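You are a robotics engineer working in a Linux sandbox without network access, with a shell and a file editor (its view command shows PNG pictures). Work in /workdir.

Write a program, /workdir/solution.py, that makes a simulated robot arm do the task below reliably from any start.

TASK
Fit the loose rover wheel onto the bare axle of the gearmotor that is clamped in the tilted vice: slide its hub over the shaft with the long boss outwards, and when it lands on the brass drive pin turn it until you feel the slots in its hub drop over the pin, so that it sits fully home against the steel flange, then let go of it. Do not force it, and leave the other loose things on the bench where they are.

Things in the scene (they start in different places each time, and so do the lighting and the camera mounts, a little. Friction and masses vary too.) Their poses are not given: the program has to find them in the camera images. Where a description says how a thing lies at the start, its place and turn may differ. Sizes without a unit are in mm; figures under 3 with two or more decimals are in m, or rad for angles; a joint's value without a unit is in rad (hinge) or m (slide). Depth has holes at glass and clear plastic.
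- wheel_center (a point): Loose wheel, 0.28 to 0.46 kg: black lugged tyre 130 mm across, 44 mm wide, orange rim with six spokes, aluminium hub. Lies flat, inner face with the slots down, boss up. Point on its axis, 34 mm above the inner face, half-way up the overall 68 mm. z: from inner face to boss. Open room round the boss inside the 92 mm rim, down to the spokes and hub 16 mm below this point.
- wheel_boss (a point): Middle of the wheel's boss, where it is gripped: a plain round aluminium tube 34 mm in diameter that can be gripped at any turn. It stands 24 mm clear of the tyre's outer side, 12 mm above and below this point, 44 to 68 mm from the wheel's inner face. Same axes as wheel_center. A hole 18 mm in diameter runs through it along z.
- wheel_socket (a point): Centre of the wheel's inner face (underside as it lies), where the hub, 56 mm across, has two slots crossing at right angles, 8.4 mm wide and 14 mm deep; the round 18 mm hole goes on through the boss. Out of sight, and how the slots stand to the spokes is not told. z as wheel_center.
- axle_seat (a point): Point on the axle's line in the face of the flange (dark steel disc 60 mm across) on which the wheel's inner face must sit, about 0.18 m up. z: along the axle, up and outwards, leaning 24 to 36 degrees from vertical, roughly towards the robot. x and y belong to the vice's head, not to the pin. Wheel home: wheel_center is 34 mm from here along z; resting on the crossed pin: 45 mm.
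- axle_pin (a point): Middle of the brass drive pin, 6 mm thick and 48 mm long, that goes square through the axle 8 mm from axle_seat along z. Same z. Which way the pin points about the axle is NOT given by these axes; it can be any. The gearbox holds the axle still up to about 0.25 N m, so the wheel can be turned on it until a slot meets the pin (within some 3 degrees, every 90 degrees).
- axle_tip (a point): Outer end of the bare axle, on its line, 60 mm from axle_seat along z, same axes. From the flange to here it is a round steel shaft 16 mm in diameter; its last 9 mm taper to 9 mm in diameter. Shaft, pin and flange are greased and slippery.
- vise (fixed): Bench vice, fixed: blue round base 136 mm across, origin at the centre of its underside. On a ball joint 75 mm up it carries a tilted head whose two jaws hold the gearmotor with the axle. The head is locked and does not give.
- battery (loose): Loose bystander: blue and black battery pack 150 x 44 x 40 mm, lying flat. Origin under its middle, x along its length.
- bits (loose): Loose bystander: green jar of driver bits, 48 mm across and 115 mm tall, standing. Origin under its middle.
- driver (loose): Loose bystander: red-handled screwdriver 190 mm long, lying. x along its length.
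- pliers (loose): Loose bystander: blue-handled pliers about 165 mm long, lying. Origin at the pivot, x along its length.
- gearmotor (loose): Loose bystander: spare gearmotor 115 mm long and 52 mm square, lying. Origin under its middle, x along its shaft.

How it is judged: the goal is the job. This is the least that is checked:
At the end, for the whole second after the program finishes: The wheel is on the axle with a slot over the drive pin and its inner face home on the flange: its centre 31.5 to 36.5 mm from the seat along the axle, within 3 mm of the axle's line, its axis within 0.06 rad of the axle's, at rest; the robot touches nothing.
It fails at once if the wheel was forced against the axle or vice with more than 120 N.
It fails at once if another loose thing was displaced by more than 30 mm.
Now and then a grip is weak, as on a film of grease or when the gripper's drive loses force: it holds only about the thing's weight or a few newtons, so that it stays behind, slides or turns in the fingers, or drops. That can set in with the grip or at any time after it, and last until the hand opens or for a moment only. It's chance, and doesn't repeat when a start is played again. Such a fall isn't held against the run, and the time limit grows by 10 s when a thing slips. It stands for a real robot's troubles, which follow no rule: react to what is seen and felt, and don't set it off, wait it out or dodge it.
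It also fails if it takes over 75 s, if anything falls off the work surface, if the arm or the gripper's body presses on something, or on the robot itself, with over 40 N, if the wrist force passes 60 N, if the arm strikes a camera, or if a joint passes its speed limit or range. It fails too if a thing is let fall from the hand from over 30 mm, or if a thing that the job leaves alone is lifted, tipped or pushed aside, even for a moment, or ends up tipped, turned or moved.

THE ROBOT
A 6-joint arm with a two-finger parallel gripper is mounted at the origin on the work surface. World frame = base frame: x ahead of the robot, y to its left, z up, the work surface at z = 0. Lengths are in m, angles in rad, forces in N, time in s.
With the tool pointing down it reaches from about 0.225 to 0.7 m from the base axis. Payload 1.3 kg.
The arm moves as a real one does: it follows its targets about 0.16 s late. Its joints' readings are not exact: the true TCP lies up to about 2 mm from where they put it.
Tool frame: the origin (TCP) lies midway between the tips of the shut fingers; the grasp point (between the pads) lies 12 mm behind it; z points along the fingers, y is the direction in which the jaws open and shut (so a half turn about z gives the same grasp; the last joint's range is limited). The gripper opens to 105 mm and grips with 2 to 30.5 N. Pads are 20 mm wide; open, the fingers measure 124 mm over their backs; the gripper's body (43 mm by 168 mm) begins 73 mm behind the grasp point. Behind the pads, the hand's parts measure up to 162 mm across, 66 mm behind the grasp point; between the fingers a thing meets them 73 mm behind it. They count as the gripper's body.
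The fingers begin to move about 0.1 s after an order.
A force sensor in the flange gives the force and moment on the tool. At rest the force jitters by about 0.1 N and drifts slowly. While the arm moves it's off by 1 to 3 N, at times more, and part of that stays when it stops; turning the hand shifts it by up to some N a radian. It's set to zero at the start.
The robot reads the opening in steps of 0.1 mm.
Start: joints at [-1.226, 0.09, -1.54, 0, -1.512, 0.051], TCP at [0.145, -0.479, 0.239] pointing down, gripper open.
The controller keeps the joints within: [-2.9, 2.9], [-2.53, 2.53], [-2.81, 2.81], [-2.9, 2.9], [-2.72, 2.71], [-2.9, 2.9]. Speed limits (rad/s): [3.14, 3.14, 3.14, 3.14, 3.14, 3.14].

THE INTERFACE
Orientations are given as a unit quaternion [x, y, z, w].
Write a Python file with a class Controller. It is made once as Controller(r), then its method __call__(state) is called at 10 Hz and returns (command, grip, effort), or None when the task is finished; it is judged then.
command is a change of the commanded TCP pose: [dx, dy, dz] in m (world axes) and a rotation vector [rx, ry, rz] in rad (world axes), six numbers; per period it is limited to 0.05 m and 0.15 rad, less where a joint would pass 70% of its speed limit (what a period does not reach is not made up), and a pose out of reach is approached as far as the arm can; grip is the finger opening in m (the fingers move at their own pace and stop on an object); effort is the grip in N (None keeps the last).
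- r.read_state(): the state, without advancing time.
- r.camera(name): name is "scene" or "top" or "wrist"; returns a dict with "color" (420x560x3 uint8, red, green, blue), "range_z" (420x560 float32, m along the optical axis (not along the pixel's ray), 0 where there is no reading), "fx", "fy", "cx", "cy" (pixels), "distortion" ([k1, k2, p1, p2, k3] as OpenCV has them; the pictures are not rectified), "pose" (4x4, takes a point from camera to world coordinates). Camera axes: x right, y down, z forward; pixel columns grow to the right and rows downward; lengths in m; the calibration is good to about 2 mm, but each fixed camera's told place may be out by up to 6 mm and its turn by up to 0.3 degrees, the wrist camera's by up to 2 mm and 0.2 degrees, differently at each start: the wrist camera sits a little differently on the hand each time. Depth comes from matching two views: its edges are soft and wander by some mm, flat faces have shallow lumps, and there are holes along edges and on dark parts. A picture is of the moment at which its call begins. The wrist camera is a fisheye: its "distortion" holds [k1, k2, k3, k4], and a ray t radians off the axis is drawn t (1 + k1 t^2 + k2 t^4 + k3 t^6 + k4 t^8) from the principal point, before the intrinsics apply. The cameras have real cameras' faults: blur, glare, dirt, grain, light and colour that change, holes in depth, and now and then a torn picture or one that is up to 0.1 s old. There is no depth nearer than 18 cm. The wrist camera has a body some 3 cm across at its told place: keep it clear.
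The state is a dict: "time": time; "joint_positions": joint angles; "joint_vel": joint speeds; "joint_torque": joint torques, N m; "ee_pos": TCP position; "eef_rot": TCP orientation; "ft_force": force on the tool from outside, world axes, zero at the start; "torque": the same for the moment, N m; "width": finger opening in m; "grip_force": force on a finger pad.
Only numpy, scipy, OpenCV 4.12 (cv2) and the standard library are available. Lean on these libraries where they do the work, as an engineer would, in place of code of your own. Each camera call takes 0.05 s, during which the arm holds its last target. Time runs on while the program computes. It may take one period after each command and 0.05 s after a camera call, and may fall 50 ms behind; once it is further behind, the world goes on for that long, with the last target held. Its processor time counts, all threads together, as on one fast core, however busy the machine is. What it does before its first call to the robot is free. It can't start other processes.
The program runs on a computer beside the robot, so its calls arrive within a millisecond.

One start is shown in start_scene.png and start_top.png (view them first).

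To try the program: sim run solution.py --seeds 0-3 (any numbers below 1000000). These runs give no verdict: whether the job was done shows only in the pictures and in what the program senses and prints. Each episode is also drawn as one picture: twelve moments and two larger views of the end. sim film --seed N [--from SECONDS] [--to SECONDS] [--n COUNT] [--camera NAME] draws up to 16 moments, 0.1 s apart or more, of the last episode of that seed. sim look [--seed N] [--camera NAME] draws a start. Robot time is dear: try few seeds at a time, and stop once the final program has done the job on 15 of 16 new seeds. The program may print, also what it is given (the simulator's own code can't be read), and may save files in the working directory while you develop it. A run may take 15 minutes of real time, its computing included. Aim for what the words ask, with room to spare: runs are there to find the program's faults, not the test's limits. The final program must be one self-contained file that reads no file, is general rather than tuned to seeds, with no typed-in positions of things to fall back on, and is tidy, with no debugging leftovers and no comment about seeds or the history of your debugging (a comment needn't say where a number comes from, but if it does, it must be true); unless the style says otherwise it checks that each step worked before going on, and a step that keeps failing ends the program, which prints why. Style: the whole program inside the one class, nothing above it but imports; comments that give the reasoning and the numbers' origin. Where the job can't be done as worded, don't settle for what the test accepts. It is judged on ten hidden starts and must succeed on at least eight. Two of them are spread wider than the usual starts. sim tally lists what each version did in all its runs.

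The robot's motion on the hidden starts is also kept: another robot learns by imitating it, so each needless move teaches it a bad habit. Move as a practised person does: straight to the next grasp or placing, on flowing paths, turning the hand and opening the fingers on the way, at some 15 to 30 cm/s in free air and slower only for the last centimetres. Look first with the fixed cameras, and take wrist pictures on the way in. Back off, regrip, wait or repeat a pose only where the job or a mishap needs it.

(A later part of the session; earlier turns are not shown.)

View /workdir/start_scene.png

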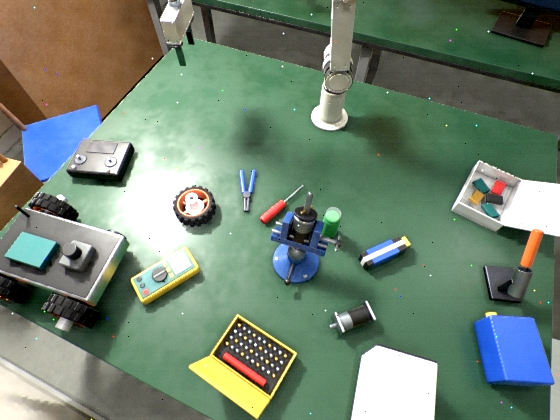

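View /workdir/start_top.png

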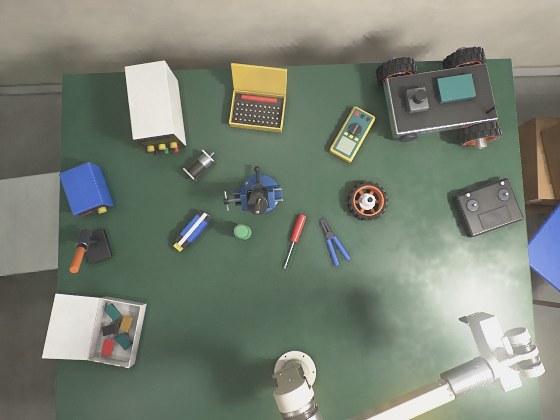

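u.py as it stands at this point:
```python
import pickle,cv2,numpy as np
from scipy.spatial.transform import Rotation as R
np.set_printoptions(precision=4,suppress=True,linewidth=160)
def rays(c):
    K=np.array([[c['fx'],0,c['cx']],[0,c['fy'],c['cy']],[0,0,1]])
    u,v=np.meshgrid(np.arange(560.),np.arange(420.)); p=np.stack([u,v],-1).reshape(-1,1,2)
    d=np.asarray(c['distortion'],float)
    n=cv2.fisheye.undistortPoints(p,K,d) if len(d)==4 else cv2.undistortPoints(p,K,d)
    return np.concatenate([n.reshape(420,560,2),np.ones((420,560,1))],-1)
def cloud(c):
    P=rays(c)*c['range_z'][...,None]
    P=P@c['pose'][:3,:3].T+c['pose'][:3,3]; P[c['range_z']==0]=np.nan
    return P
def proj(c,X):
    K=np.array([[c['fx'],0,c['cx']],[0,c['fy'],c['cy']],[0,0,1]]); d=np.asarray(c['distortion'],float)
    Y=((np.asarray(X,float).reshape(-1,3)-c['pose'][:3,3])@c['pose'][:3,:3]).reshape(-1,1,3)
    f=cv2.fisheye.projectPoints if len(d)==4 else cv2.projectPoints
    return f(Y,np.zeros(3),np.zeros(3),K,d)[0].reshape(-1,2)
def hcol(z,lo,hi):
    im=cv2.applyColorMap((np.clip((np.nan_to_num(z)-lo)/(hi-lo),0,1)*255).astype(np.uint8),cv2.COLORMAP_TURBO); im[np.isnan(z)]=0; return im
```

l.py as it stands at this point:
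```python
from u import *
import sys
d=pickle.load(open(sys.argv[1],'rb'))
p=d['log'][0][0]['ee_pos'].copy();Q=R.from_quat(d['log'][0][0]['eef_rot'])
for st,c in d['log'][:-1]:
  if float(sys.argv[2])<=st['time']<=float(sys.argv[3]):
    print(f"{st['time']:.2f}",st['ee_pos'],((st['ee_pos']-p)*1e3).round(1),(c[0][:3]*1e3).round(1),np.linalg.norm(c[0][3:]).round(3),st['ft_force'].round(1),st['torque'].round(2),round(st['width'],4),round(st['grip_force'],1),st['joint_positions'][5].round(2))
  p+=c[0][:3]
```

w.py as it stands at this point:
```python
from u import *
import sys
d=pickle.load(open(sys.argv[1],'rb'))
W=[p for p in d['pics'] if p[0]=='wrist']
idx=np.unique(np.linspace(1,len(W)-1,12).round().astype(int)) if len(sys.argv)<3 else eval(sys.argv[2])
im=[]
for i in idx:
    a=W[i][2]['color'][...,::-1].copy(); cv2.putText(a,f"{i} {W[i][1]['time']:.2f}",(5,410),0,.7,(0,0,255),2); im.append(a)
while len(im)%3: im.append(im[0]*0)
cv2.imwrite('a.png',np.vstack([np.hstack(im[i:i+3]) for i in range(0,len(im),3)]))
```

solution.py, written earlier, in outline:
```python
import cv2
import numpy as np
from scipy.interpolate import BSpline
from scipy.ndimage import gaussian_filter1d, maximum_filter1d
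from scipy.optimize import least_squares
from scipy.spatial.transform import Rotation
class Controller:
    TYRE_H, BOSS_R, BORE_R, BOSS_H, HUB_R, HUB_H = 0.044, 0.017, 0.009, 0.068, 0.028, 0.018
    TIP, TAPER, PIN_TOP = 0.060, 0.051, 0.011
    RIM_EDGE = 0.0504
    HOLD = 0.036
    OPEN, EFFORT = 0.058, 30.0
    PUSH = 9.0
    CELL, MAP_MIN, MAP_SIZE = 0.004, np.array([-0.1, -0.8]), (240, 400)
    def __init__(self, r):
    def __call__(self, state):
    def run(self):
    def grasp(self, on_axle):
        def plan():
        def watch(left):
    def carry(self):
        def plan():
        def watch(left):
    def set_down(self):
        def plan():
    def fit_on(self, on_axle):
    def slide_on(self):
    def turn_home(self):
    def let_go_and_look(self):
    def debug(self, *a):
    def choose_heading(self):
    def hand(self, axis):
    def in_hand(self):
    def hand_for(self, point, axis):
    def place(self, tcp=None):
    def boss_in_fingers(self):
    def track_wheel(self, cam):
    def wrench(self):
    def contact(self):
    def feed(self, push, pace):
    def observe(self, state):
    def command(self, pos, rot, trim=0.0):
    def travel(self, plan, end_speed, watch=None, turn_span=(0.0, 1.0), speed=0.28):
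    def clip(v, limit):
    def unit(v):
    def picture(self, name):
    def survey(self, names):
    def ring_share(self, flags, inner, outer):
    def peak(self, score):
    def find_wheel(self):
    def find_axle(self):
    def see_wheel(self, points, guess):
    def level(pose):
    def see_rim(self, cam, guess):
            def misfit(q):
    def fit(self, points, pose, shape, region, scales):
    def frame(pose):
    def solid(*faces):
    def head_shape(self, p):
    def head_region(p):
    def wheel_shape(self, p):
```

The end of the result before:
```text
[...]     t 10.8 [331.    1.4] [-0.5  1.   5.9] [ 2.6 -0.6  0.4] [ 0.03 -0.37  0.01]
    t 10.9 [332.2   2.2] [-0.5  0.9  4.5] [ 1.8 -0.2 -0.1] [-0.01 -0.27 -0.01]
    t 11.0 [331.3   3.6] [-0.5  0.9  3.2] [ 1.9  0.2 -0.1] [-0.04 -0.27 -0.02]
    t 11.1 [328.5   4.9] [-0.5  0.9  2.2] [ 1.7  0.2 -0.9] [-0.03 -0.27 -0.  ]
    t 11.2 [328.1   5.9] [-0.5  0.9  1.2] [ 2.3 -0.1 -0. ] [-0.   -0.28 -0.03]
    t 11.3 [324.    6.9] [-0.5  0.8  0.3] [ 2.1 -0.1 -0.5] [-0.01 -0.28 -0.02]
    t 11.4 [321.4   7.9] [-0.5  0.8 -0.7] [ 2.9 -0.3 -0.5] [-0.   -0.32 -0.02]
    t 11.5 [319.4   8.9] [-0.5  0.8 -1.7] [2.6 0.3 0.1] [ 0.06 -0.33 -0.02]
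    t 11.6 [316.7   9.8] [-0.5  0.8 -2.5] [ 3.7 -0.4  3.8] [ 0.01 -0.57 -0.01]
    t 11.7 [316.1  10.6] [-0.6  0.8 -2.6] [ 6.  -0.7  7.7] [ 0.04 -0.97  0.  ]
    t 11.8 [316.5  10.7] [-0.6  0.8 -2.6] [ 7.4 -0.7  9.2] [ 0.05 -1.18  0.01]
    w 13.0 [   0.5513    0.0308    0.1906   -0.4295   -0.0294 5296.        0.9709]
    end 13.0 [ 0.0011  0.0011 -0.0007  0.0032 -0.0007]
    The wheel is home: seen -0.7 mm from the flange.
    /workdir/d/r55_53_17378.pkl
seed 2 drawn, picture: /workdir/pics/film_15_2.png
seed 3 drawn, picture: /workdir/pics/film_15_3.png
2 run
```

```bash
cd /workdir; cat > v.py <<'E'
from u import *
from solution import Controller
import glob,time
class Rb:
    def camera(s,n): return dict(s.c)
for f in sorted(glob.glob('d/r*.pkl')):
    d=pickle.load(open(f,'rb')); W=[p for p in d['pics'] if p[0]=='wrist']
    r=Rb(); c=Controller(r); c.observe(W[0][1]); r.c=W[0][2]; c.picture('wrist'); print(f,d['axle'])
    for k,w in enumerate(W):
        r.c=w[2]; cam=c.picture('wrist')
        if w[1]['width']>.04: continue
        s=c.see_rim(cam,np.array([0,0,-.008,0.])); p,n,sh=c.fit(cam['points'],d['axle'],c.head_shape,c.head_region,(.004,.001))
        print(round(w[1]['time'],2),w[1]['ee_pos'],(s*1e3).round(1),((p-d['axle'])*1e3).round(1),n,round(sh,2))
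E
python3 v.py; python3 l.py d/r55*.pkl 0 8.2; python3 w.py d/r55*.pkl
```

View /workdir/a.png

```text
d/r55_53_17378.pkl [ 0.5519  0.0319  0.1916 -0.4327 -0.0287]
4.89 [0.5156 0.3852 0.0333] [-0.2  2.1 -9.2 -3.6] [0. 0. 0. 0. 0.] 0 0.0
5.04 [0.5154 0.3851 0.0333] [-0.2  2.1 -9.3 -2.4] [0. 0. 0. 0. 0.] 0 0.0
5.19 [0.5102 0.3809 0.0385] [ 0.   2.  -9.5 -4.5] [0. 0. 0. 0. 0.] 0 0.0
5.34 [0.5112 0.3817 0.0688] [-0.   2.1 -9.4 -9.9] [0. 0. 0. 0. 0.] 0 0.0
5.49 [0.5124 0.3814 0.1066] [ -0.    2.1  -9.4 -10.2] [0. 0. 0. 0. 0.] 0 0.0
5.64 [0.513  0.3771 0.1438] [ -0.    2.   -9.5 -10. ] [0. 0. 0. 0. 0.] 0 0.0
5.79 [0.5129 0.3694 0.1796] [-0.1  2.  -9.5 -6.5] [0. 0. 0. 0. 0.] 0 0.0
5.94 [0.5134 0.3579 0.2169] [-0.1  2.  -9.4 -5.7] [0. 0. 0. 0. 0.] 0 0.0
6.09 [0.5105 0.3393 0.2486] [-0.1  2.  -9.3 -1.9] [0. 0. 0. 0. 0.] 0 0.0
6.24 [0.5066 0.3137 0.273 ] [-0.2  2.  -9.1 -6.7] [-2.   0.4 -0.3 -8.4 -0.2] 1272 0.96
6.39 [0.5018 0.2821 0.2884] [ -0.1   2.1  -9.1 -12.5] [-0.7  0.4  0.1 -4.8  0.9] 3350 0.93
6.54 [0.4946 0.2485 0.2973] [ -0.1   2.1  -9.2 -13.3] [-0.1  0.3  0.  -0.5 -2.8] 4103 0.91
6.69 [0.4898 0.2137 0.3038] [ -0.1   2.1  -9.1 -15. ] [ 0.  -0.2 -0.1 -1.7 -4.7] 3799 0.9
6.84 [0.4868 0.1783 0.3089] [ -0.1   2.1  -9.2 -14.2] [ 0.  -0.  -0.   7.1 -0. ] 3392 0.89
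6.99 [0.4857 0.1421 0.3127] [ -0.1   2.   -9.2 -12.4] [-0.  -0.1 -0.2  3.6  2.6] 2866 0.88
7.14 [0.4874 0.1068 0.3145] [ -0.1   2.   -9.3 -10.5] [ 0.  -0.7 -0.3  4.5 -1. ] 1916 0.88
7.29 [0.4913 0.0749 0.3134] [-0.1  2.  -9.3 -9.1] [ 0.9  0.3 -0.1  6.3  9.3] 892 0.93
7.44 [0.4957 0.0506 0.3092] [-0.1  2.  -9.3 -9.1] [ 0.1  0.3 -0.6 -4.3  6.3] 352 0.97
7.59 [0.5007 0.0364 0.3043] [ -0.1   2.   -9.2 -10.7] [0. 0. 0. 0. 0.] 0 0.0
d/r62_46_17380.pkl [ 0.6281 -0.0393  0.1836 -0.4893  0.1657]
3.04 [ 0.4791 -0.318   0.0294] [ -0.4   2.4 -12.2   5.2] [0. 0. 0. 0. 0.] 0 0.0
3.19 [ 0.4791 -0.318   0.0294] [ -0.4   2.4 -12.2   5.1] [0. 0. 0. 0. 0.] 0 0.0
3.34 [ 0.4743 -0.3151  0.036 ] [ -0.3   2.3 -12.4   4.1] [0. 0. 0. 0. 0.] 0 0.0
3.49 [ 0.476  -0.3161  0.0662] [ -0.3   2.4 -12.3   4.1] [0. 0. 0. 0. 0.] 0 0.0
3.64 [ 0.4778 -0.3161  0.103 ] [ -0.3   2.4 -12.4   4.1] [0. 0. 0. 0. 0.] 0 0.0
3.79 [ 0.4796 -0.3127  0.1401] [ -0.3   2.4 -12.4   4.7] [0. 0. 0. 0. 0.] 0 0.0
3.94 [ 0.4815 -0.3066  0.1763] [ -0.3   2.4 -12.4   5.5] [0. 0. 0. 0. 0.] 0 0.0
4.09 [ 0.485  -0.2965  0.2142] [ -0.3   2.4 -12.4   4.7] [0. 0. 0. 0. 0.] 0 0.0
4.24 [ 0.487  -0.2788  0.2461] [ -0.3   2.4 -12.3   4.2] [  4.2  -1.1   0.5  69.9 -12.4] 594 0.99
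4.39 [ 0.4903 -0.2524  0.2693] [ -0.3   2.4 -12.4   3.2] [ 0.   0.1 -0.   3.5  1.5] 2746 0.95
4.54 [ 0.4942 -0.2195  0.2799] [ -0.3   2.4 -12.3   3.4] [ 0.2 -0.   0.  -0.2  7.2] 3858 0.92
4.69 [ 0.4991 -0.1868  0.2841] [ -0.3   2.5 -12.3   3.8] [-0.  -0.1  0.   0.4 -2.7] 3718 0.91
4.84 [ 0.5062 -0.1525  0.2871] [ -0.3   2.5 -12.3   4.4] [-0.3  0.1 -0.2  2.5  0. ] 3306 0.88
4.99 [ 0.5154 -0.1186  0.2894] [ -0.2   2.5 -12.3   4.4] [-0.1 -0.1 -0.   0.  -0.9] 2882 0.88
5.14 [ 0.5279 -0.0856  0.2924] [ -0.3   2.5 -12.3   4.3] [-0.1 -0.2 -0.   6.8 -0.6] 1944 0.89
5.29 [ 0.5407 -0.057   0.2922] [ -0.3   2.5 -12.3   4.8] [-0.9  0.4 -0.9 -9.4  2.2] 1001 0.9
5.44 [ 0.5541 -0.0359  0.289 ] [ -0.3   2.5 -12.2   5. ] [ -1.6   0.3  -1.2 -15.9   4.6] 356 0.98
5.59 [ 0.5658 -0.0243  0.2827] [ -0.3   2.5 -12.2   4.3] [0. 0. 0. 0. 0.] 0 0.0
0.00 [ 0.1446 -0.4779  0.2372] [0. 0. 0.] [17.4 40.2  0.2] 0.004 [0. 0. 0.] [-0.01  0.    0.01] 0.105 0.0 0.05
0.34 [ 0.146  -0.475   0.2376] [-16.  -37.3   0.2] [ 9.3 21.6 -0. ] 0.006 [-1.8 -2.6 -1.6] [-0.12  0.05  0.01] 0.105 0.0 0.06
0.44 [ 0.1554 -0.4538  0.2379] [-15.8 -37.6   0.5] [11.6 27.  -0.1] 0.01 [ 0.4 -0.6 -2. ] [ 0. -0. -0.] 0.091 0.0 0.09
0.54 [ 0.1665 -0.429   0.2385] [-16.4 -39.8   1.2] [11.2 26.2 -0.2] 0.012 [-0.3  0.6  0.2] [ 0.01 -0.01  0.  ] 0.0692 0.0 0.13
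0.64 [ 0.1779 -0.4038  0.2387] [-16.1 -40.9   1.6] [11.1 26.3 -0.3] 0.013 [0.6 0.4 0.8] [-0.01 -0.   -0.01] 0.0594 0.0 0.16
0.74 [ 0.1893 -0.3776  0.2387] [-15.8 -41.    1.9] [11.  26.1 -0.3] 0.013 [-0.   0.1  0.4] [0.01 0.01 0.  ] 0.0582 0.0 0.21
0.84 [ 0.2005 -0.3513  0.2385] [-15.6 -40.9   2. ] [11.  26.  -0.3] 0.013 [-0.3  1.8 -2.3] [ 0.03  0.01 -0.01] 0.0581 0.0 0.25
0.94 [ 0.2116 -0.3252  0.2383] [-15.5 -40.7   2. ] [11.  25.9 -0.3] 0.013 [-0.7 -0.8 -0.7] [ 0.02 -0.01 -0.01] 0.0581 0.0 0.3
1.04 [ 0.2227 -0.2992  0.2381] [-15.4 -40.6   2. ] [11.  25.9 -0.3] 0.013 [-0.6  0.6 -2.1] [ 0.01  0.01 -0.01] 0.0581 0.0 0.35
1.14 [ 0.2338 -0.2733  0.2378] [-15.3 -40.6   2. ] [11.  25.8 -0.3] 0.013 [-0.2 -0.  -2. ] [ 0.   -0.   -0.01] 0.0581 0.0 0.41
1.24 [ 0.2449 -0.2475  0.2376] [-15.3 -40.6   2.1] [11.  25.8 -0.3] 0.013 [0.1 0.4 1.2] [ 0.    0.   -0.01] 0.0581 0.0 0.47
1.34 [ 0.256  -0.2218  0.2373] [-15.2 -40.7   2.2] [11.  25.8 -0.4] 0.013 [ 0.2 -1.2  0.8] [-0.01  0.01 -0.01] 0.0581 0.0 0.53
1.44 [ 0.2671 -0.196   0.237 ] [-15.1 -40.7   2.2] [11.  25.8 -0.4] 0.013 [ 1.  -0.4  0.2] [0.   0.01 0.02] 0.0581 0.0 0.6
1.54 [ 0.2782 -0.1702  0.2367] [-15.  -40.7   2.3] [11.  25.8 -0.5] 0.013 [-0.5 -3.1 -2.5] [0.   0.01 0.  ] 0.0581 0.0 0.67
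1.64 [ 0.2893 -0.1445  0.2363] [-14.9 -40.8   2.4] [11.  25.8 -0.5] 0.013 [-1.3 -0.3 -0.5] [0.03 0.02 0.  ] 0.0581 0.0 0.75
1.74 [ 0.3002 -0.1187  0.236 ] [-15.1 -40.7   2.6] [11.1 25.7 -0.6] 0.013 [ 1.3 -2.5  0.2] [-0.01  0.   -0.01] 0.0581 0.0 0.82
1.84 [ 0.3098 -0.0927  0.2356] [-16.6 -40.5   2.8] [11.5 25.7 -0.7] 0.013 [ 0.3 -3.4 -0.5] [ 0.01 -0.    0.01] 0.0581 0.0 0.89
1.94 [ 0.3201 -0.067   0.2343] [-17.9 -40.4   2.3] [11.6 25.7 -0.6] 0.013 [ 1.1 -3.  -0.9] [-0.01  0.02 -0.01] 0.0581 0.0 0.96
2.04 [ 0.3313 -0.0416  0.2338] [-18.3 -40.7   2.3] [11.5 25.8 -0.8] 0.013 [-2.1 -1.2 -0.2] [-0.02  0.01 -0.01] 0.0581 0.0 1.03
2.14 [ 0.3429 -0.0161  0.2333] [-18.3 -40.9   2.6] [11.4 25.8 -1. ] 0.013 [-1.6 -1.  -0. ] [-0.01  0.   -0.01] 0.0581 0.0 1.09
2.24 [0.3544 0.0095 0.2328] [-18.1 -41.2   3.1] [11.3 25.8 -1.1] 0.013 [ 0.2 -0.5  0.1] [0.   0.02 0.02] 0.0581 0.0 1.15
2.34 [0.3658 0.0351 0.2321] [-18.  -41.3   3.5] [11.3 25.8 -1.3] 0.013 [ 0.4  0.1 -1.5] [ 0.01 -0.01 -0.01] 0.0581 0.0 1.2
2.44 [0.3772 0.0608 0.2313] [-17.9 -41.5   3.9] [11.2 25.8 -1.5] 0.013 [-0.9 -1.9 -0. ] [ 0.02 -0.   -0.01] 0.0581 0.0 1.25
2.54 [0.3885 0.0866 0.2302] [-17.8 -41.5   4.4] [11.2 25.8 -1.7] 0.013 [-1.2 -1.2  0.2] [-0.  0. -0.] 0.0581 0.0 1.3
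2.64 [0.3997 0.1123 0.2291] [-17.7 -41.5   4.9] [11.1 25.7 -1.9] 0.013 [ 2.   1.2 -3.1] [ 0.02  0.01 -0.01] 0.0581 0.0 1.33
2.74 [0.4109 0.1381 0.2277] [-17.6 -41.5   5.4] [11.1 25.7 -2.1] 0.01 [ 0.4  0.3 -0.5] [-0.   -0.01  0.  ] 0.0581 0.0 1.37
2.84 [0.4221 0.1638 0.2261] [-17.6 -41.5   6. ] [11.1 25.7 -2.4] 0.007 [ 0.9 -0.4  0.1] [ 0.02 -0.01  0.02] 0.0581 0.0 1.4
2.94 [0.4333 0.1895 0.2243] [-17.5 -41.4   6.6] [11.1 25.6 -2.8] 0.004 [-1.4 -0.7 -2.1] [-0.    0.03 -0.  ] 0.0581 0.0 1.43
3.04 [0.4444 0.2153 0.2222] [-17.4 -41.3   7.3] [11.  25.6 -3.3] 0.001 [-1.6 -1.8 -0.4] [-0.03  0.01 -0.01] 0.0581 0.0 1.46
3.14 [0.4556 0.241  0.2197] [-17.3 -41.1   8.2] [11.  25.4 -4. ] 0.0 [-1.7  0.3 -0.5] [0.01 0.01 0.01] 0.0581 0.0 1.48
3.24 [0.4672 0.2669 0.2168] [-16.7 -40.7   9.3] [10.7 25.2 -5. ] 0.001 [-0.  -1.7 -1.1] [ 0.01  0.03 -0.01] 0.0581 0.0 1.51
3.34 [0.4783 0.2924 0.2134] [-16.3 -40.3  10.8] [10.6 24.9 -6.7] 0.001 [-1.4 -1.4 -2. ] [-0.    0.02 -0.02] 0.0581 0.0 1.54
3.44 [0.4893 0.3178 0.209 ] [-15.9 -39.9  13.2] [ 13.   30.4 -22.2] 0.0 [-2.2 -0.4 -0.1] [ 0.01  0.02 -0.02] 0.0581 0.0 1.56
3.59 [0.5032 0.3504 0.2   ] [-15.  -37.6  26.4] [ -2.2  -0.7 -33.6] 0.0 [-0.9 -0.5  0.6] [-0.03  0.03 -0.01] 0.0581 0.0 1.59
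3.74 [0.5149 0.3781 0.1803] [-1.1 -9.3 40.3] [  0.2   0.2 -36.7] 0.001 [0.8 1.  1.9] [ 0.07 -0.03  0.01] 0.0581 0.0 1.62
3.89 [0.5176 0.386  0.1512] [ 1.4 -1.6 47.9] [ -0.6  -0.8 -20.6] 0.001 [-0.5  0.5  0.2] [ 0.01 -0.01  0.01] 0.0581 0.0 1.62
3.99 [0.5181 0.3872 0.1261] [ 2.5  0.4 43.4] [ -0.5  -0.6 -18.6] 0.001 [ 0.9 -1.  -0.1] [-0.    0.01 -0.01] 0.0581 0.0 1.63
4.09 [0.5172 0.3865 0.1008] [ 2.2  0.4 36.7] [ -0.2  -0.3 -14.1] 0.0 [-0.6 -0.4 -0. ] [-0.    0.01 -0.01] 0.0581 0.0 1.63
4.19 [0.5167 0.386  0.0804] [ 1.8  0.2 30.4] [ -0.1  -0.2 -10.3] 0.0 [ 0.1  0.4 -1.4] [-0.    0.02 -0.01] 0.0581 0.0 1.63
4.29 [0.5164 0.3857 0.064 ] [ 1.7  0.1 24.3] [-0.1 -0.2 -6.5] 0.0 [ 0.6 -0.2 -0.2] [ 0.    0.   -0.01] 0.0581 0.0 1.63
4.39 [0.516  0.3852 0.0506] [ 1.4 -0.2 17.4] [-0.  -0.1 -2.6] 0.001 [-1.2 -0.6 -1. ] [ 0.01  0.02 -0.03] 0.0581 0.0 1.63
4.49 [0.5155 0.3848 0.0407] [ 0.9 -0.6 10.1] [0.1 0.  0.5] 0.001 [-0.7  0.2 -0.3] [-0.01 -0.01 -0.01] 0.0581 0.0 1.63
4.59 [0.5152 0.3846 0.0353] [ 0.4 -0.8  4.2] [0. 0. 0.] 0.0 [ 0.2 -0.6 -0.2] [-0.02  0.02 -0.  ] 0.0581 0.0 1.63
4.69 [0.5151 0.3848 0.0336] [ 0.4 -0.6  2.4] [0. 0. 0.] 0.0 [-0.5  0.4 -0.6] [0.01 0.01 0.01] 0.0581 0.0 1.63
4.79 [0.5152 0.385  0.0333] [ 0.5 -0.4  2.1] [0. 0. 0.] 0.0 [-0.9  0.5 -0.6] [ 0.01  0.   -0.01] 0.0439 0.0 1.63
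4.89 [0.5156 0.3852 0.0333] [ 0.8 -0.2  2.2] [ 0.1 -0.3 16.8] 0.001 [-0.9 -0.1  1.8] [-0.09  0.1  -0.01] 0.0333 30.0 1.63
5.04 [0.5154 0.3851 0.0333] [  0.5  -0.  -14.6] [-0.  -1.2 32.2] 0.001 [ 2.1  1.9 -1.1] [ 0.36 -0.46  0.01] 0.0333 30.0 1.63
5.19 [0.5102 0.3809 0.0385] [ -4.6  -3.  -41.5] [ 1.2 -1.9 38.9] 0.007 [-0.8  0.3 -6. ] [0.01 0.04 0.01] 0.0333 30.0 1.63
5.34 [0.5112 0.3817 0.0688] [ -4.8  -0.3 -50.1] [ 0.1 -5.2 37.1] 0.003 [-0.4  0.  -5.5] [ 0.05 -0.03 -0.01] 0.0333 30.0 1.63
5.49 [0.5124 0.3814 0.1066] [ -3.6   4.6 -49.5] [-0.7 -8.9 35.8] 0.006 [ 0.6 -0.2 -6.4] [ 0.08 -0.    0.01] 0.0333 30.0 1.62
5.64 [0.513  0.3771 0.1438] [ -2.3   9.3 -48. ] [ -1.6 -13.4  34. ] 0.039 [ 0.2 -0.3 -4.6] [ 0.08 -0.02 -0.02] 0.0333 30.0 1.62
5.79 [0.5129 0.3694 0.1796] [ -0.7  14.9 -46.2] [ -2.7 -19.5  30.7] 0.055 [ 0.2  0.5 -6.1] [ 0.09 -0.02  0.02] 0.0333 30.0 1.61
5.94 [0.5134 0.3579 0.2169] [  2.5  22.9 -39.7] [ -4.4 -27.1  23.2] 0.054 [ 1.   2.2 -4.6] [ 0.13  0.02 -0.  ] 0.0333 30.0 1.61
6.09 [0.5105 0.3393 0.2486] [  3.9  31.4 -31.2] [ -5.  -33.   13.1] 0.055 [-0.7  0.5 -4.3] [0.11 0.12 0.01] 0.0333 30.0 1.6
6.24 [0.5066 0.3137 0.273 ] [  5.1  38.9 -19.8] [ -7.9 -33.5   7.5] 0.065 [-1.5  2.1 -3.3] [0.16 0.13 0.02] 0.0333 30.0 1.59
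6.39 [0.5018 0.2821 0.2884] [  8.1  40.7 -12. ] [ -4.2 -35.2   6. ] 0.056 [-0.   1.9 -5.2] [0.12 0.21 0.02] 0.0333 30.0 1.57
6.54 [0.4946 0.2485 0.2973] [ 5.2 42.4 -9.1] [ -2.7 -35.4   5. ] 0.057 [-0.9  0.9 -5.2] [0.1  0.33 0.03] 0.0333 30.0 1.55
6.69 [0.4898 0.2137 0.3038] [ 3.1 43.  -7.6] [ -0.8 -35.9   3.7] 0.05 [-0.4  3.2 -5. ] [0.11 0.41 0.06] 0.0333 30.0 1.52
6.84 [0.4868 0.1783 0.3089] [ 0.9 43.4 -6.2] [  2.1 -35.7   1.4] 0.015 [-0.8  2.  -6.4] [0.09 0.51 0.04] 0.0333 30.0 1.48
6.99 [0.4857 0.1421 0.3127] [-2.3 43.  -3.7] [  4.3 -31.7  -1.8] 0.0 [ 0.8  0.7 -5.7] [0.05 0.55 0.03] 0.0333 30.0 1.42
7.14 [0.4874 0.1068 0.3145] [-5.  39.4 -0.2] [  4.9 -22.9  -5.5] 0.001 [ 0.4  1.2 -5.9] [0.04 0.55 0.03] 0.0333 30.0 1.34
7.29 [0.4913 0.0749 0.3134] [-5.9 30.4  4.2] [  5.5 -12.2  -9.1] 0.0 [-1.5 -0.4 -4.7] [-0.    0.55  0.01] 0.0333 30.0 1.25
7.44 [0.4957 0.0506 0.3092] [-6.9 18.3  9.2] [ 3.6 -2.4 -7.3] 0.001 [-1.4 -0.3 -4.8] [-0.05  0.59 -0.02] 0.0333 30.0 1.18
7.59 [0.5007 0.0364 0.3043] [-5.6  6.4 11.5] [ 0.6 -0.3 -2.2] 0.002 [-0.6 -0.6 -3.9] [-0.07  0.56 -0.04] 0.0333 30.0 1.14
7.74 [0.5047 0.0312 0.2962] [-2.3  1.5  5.6] [ 1.6  0.1 -3.7] 0.001 [-0.8 -0.9 -4.9] [-0.06  0.57 -0.03] 0.0333 30.0 1.13
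7.84 [0.5063 0.0301 0.2931] [-2.3  0.3  6.3] [ 1.4  0.1 -3.4] 0.001 [-0.9 -0.8 -4.2] [-0.02  0.56  0.01] 0.0333 30.0 1.12
7.94 [0.5079 0.0297 0.2901] [-2.  -0.2  6.7] [ 1.4  0.2 -3.5] 0.001 [-0.7 -0.1 -3.5] [-0.04  0.54  0.01] 0.0333 30.0 1.12
8.04 [0.5094 0.0296 0.2865] [-1.9 -0.5  6.6] [ 1.1  0.1 -2.3] 0.0 [-0.6 -0.2 -3.8] [-0.04  0.56  0.01] 0.0333 30.0 1.12
8.14 [0.5107 0.0296 0.2829] [-1.7 -0.6  5.3] [ 1.1  0.1 -2.3] 0.0 [-0.9 -0.3 -4.6] [-0.02  0.58  0.  ] 0.0333 30.0 1.12
```

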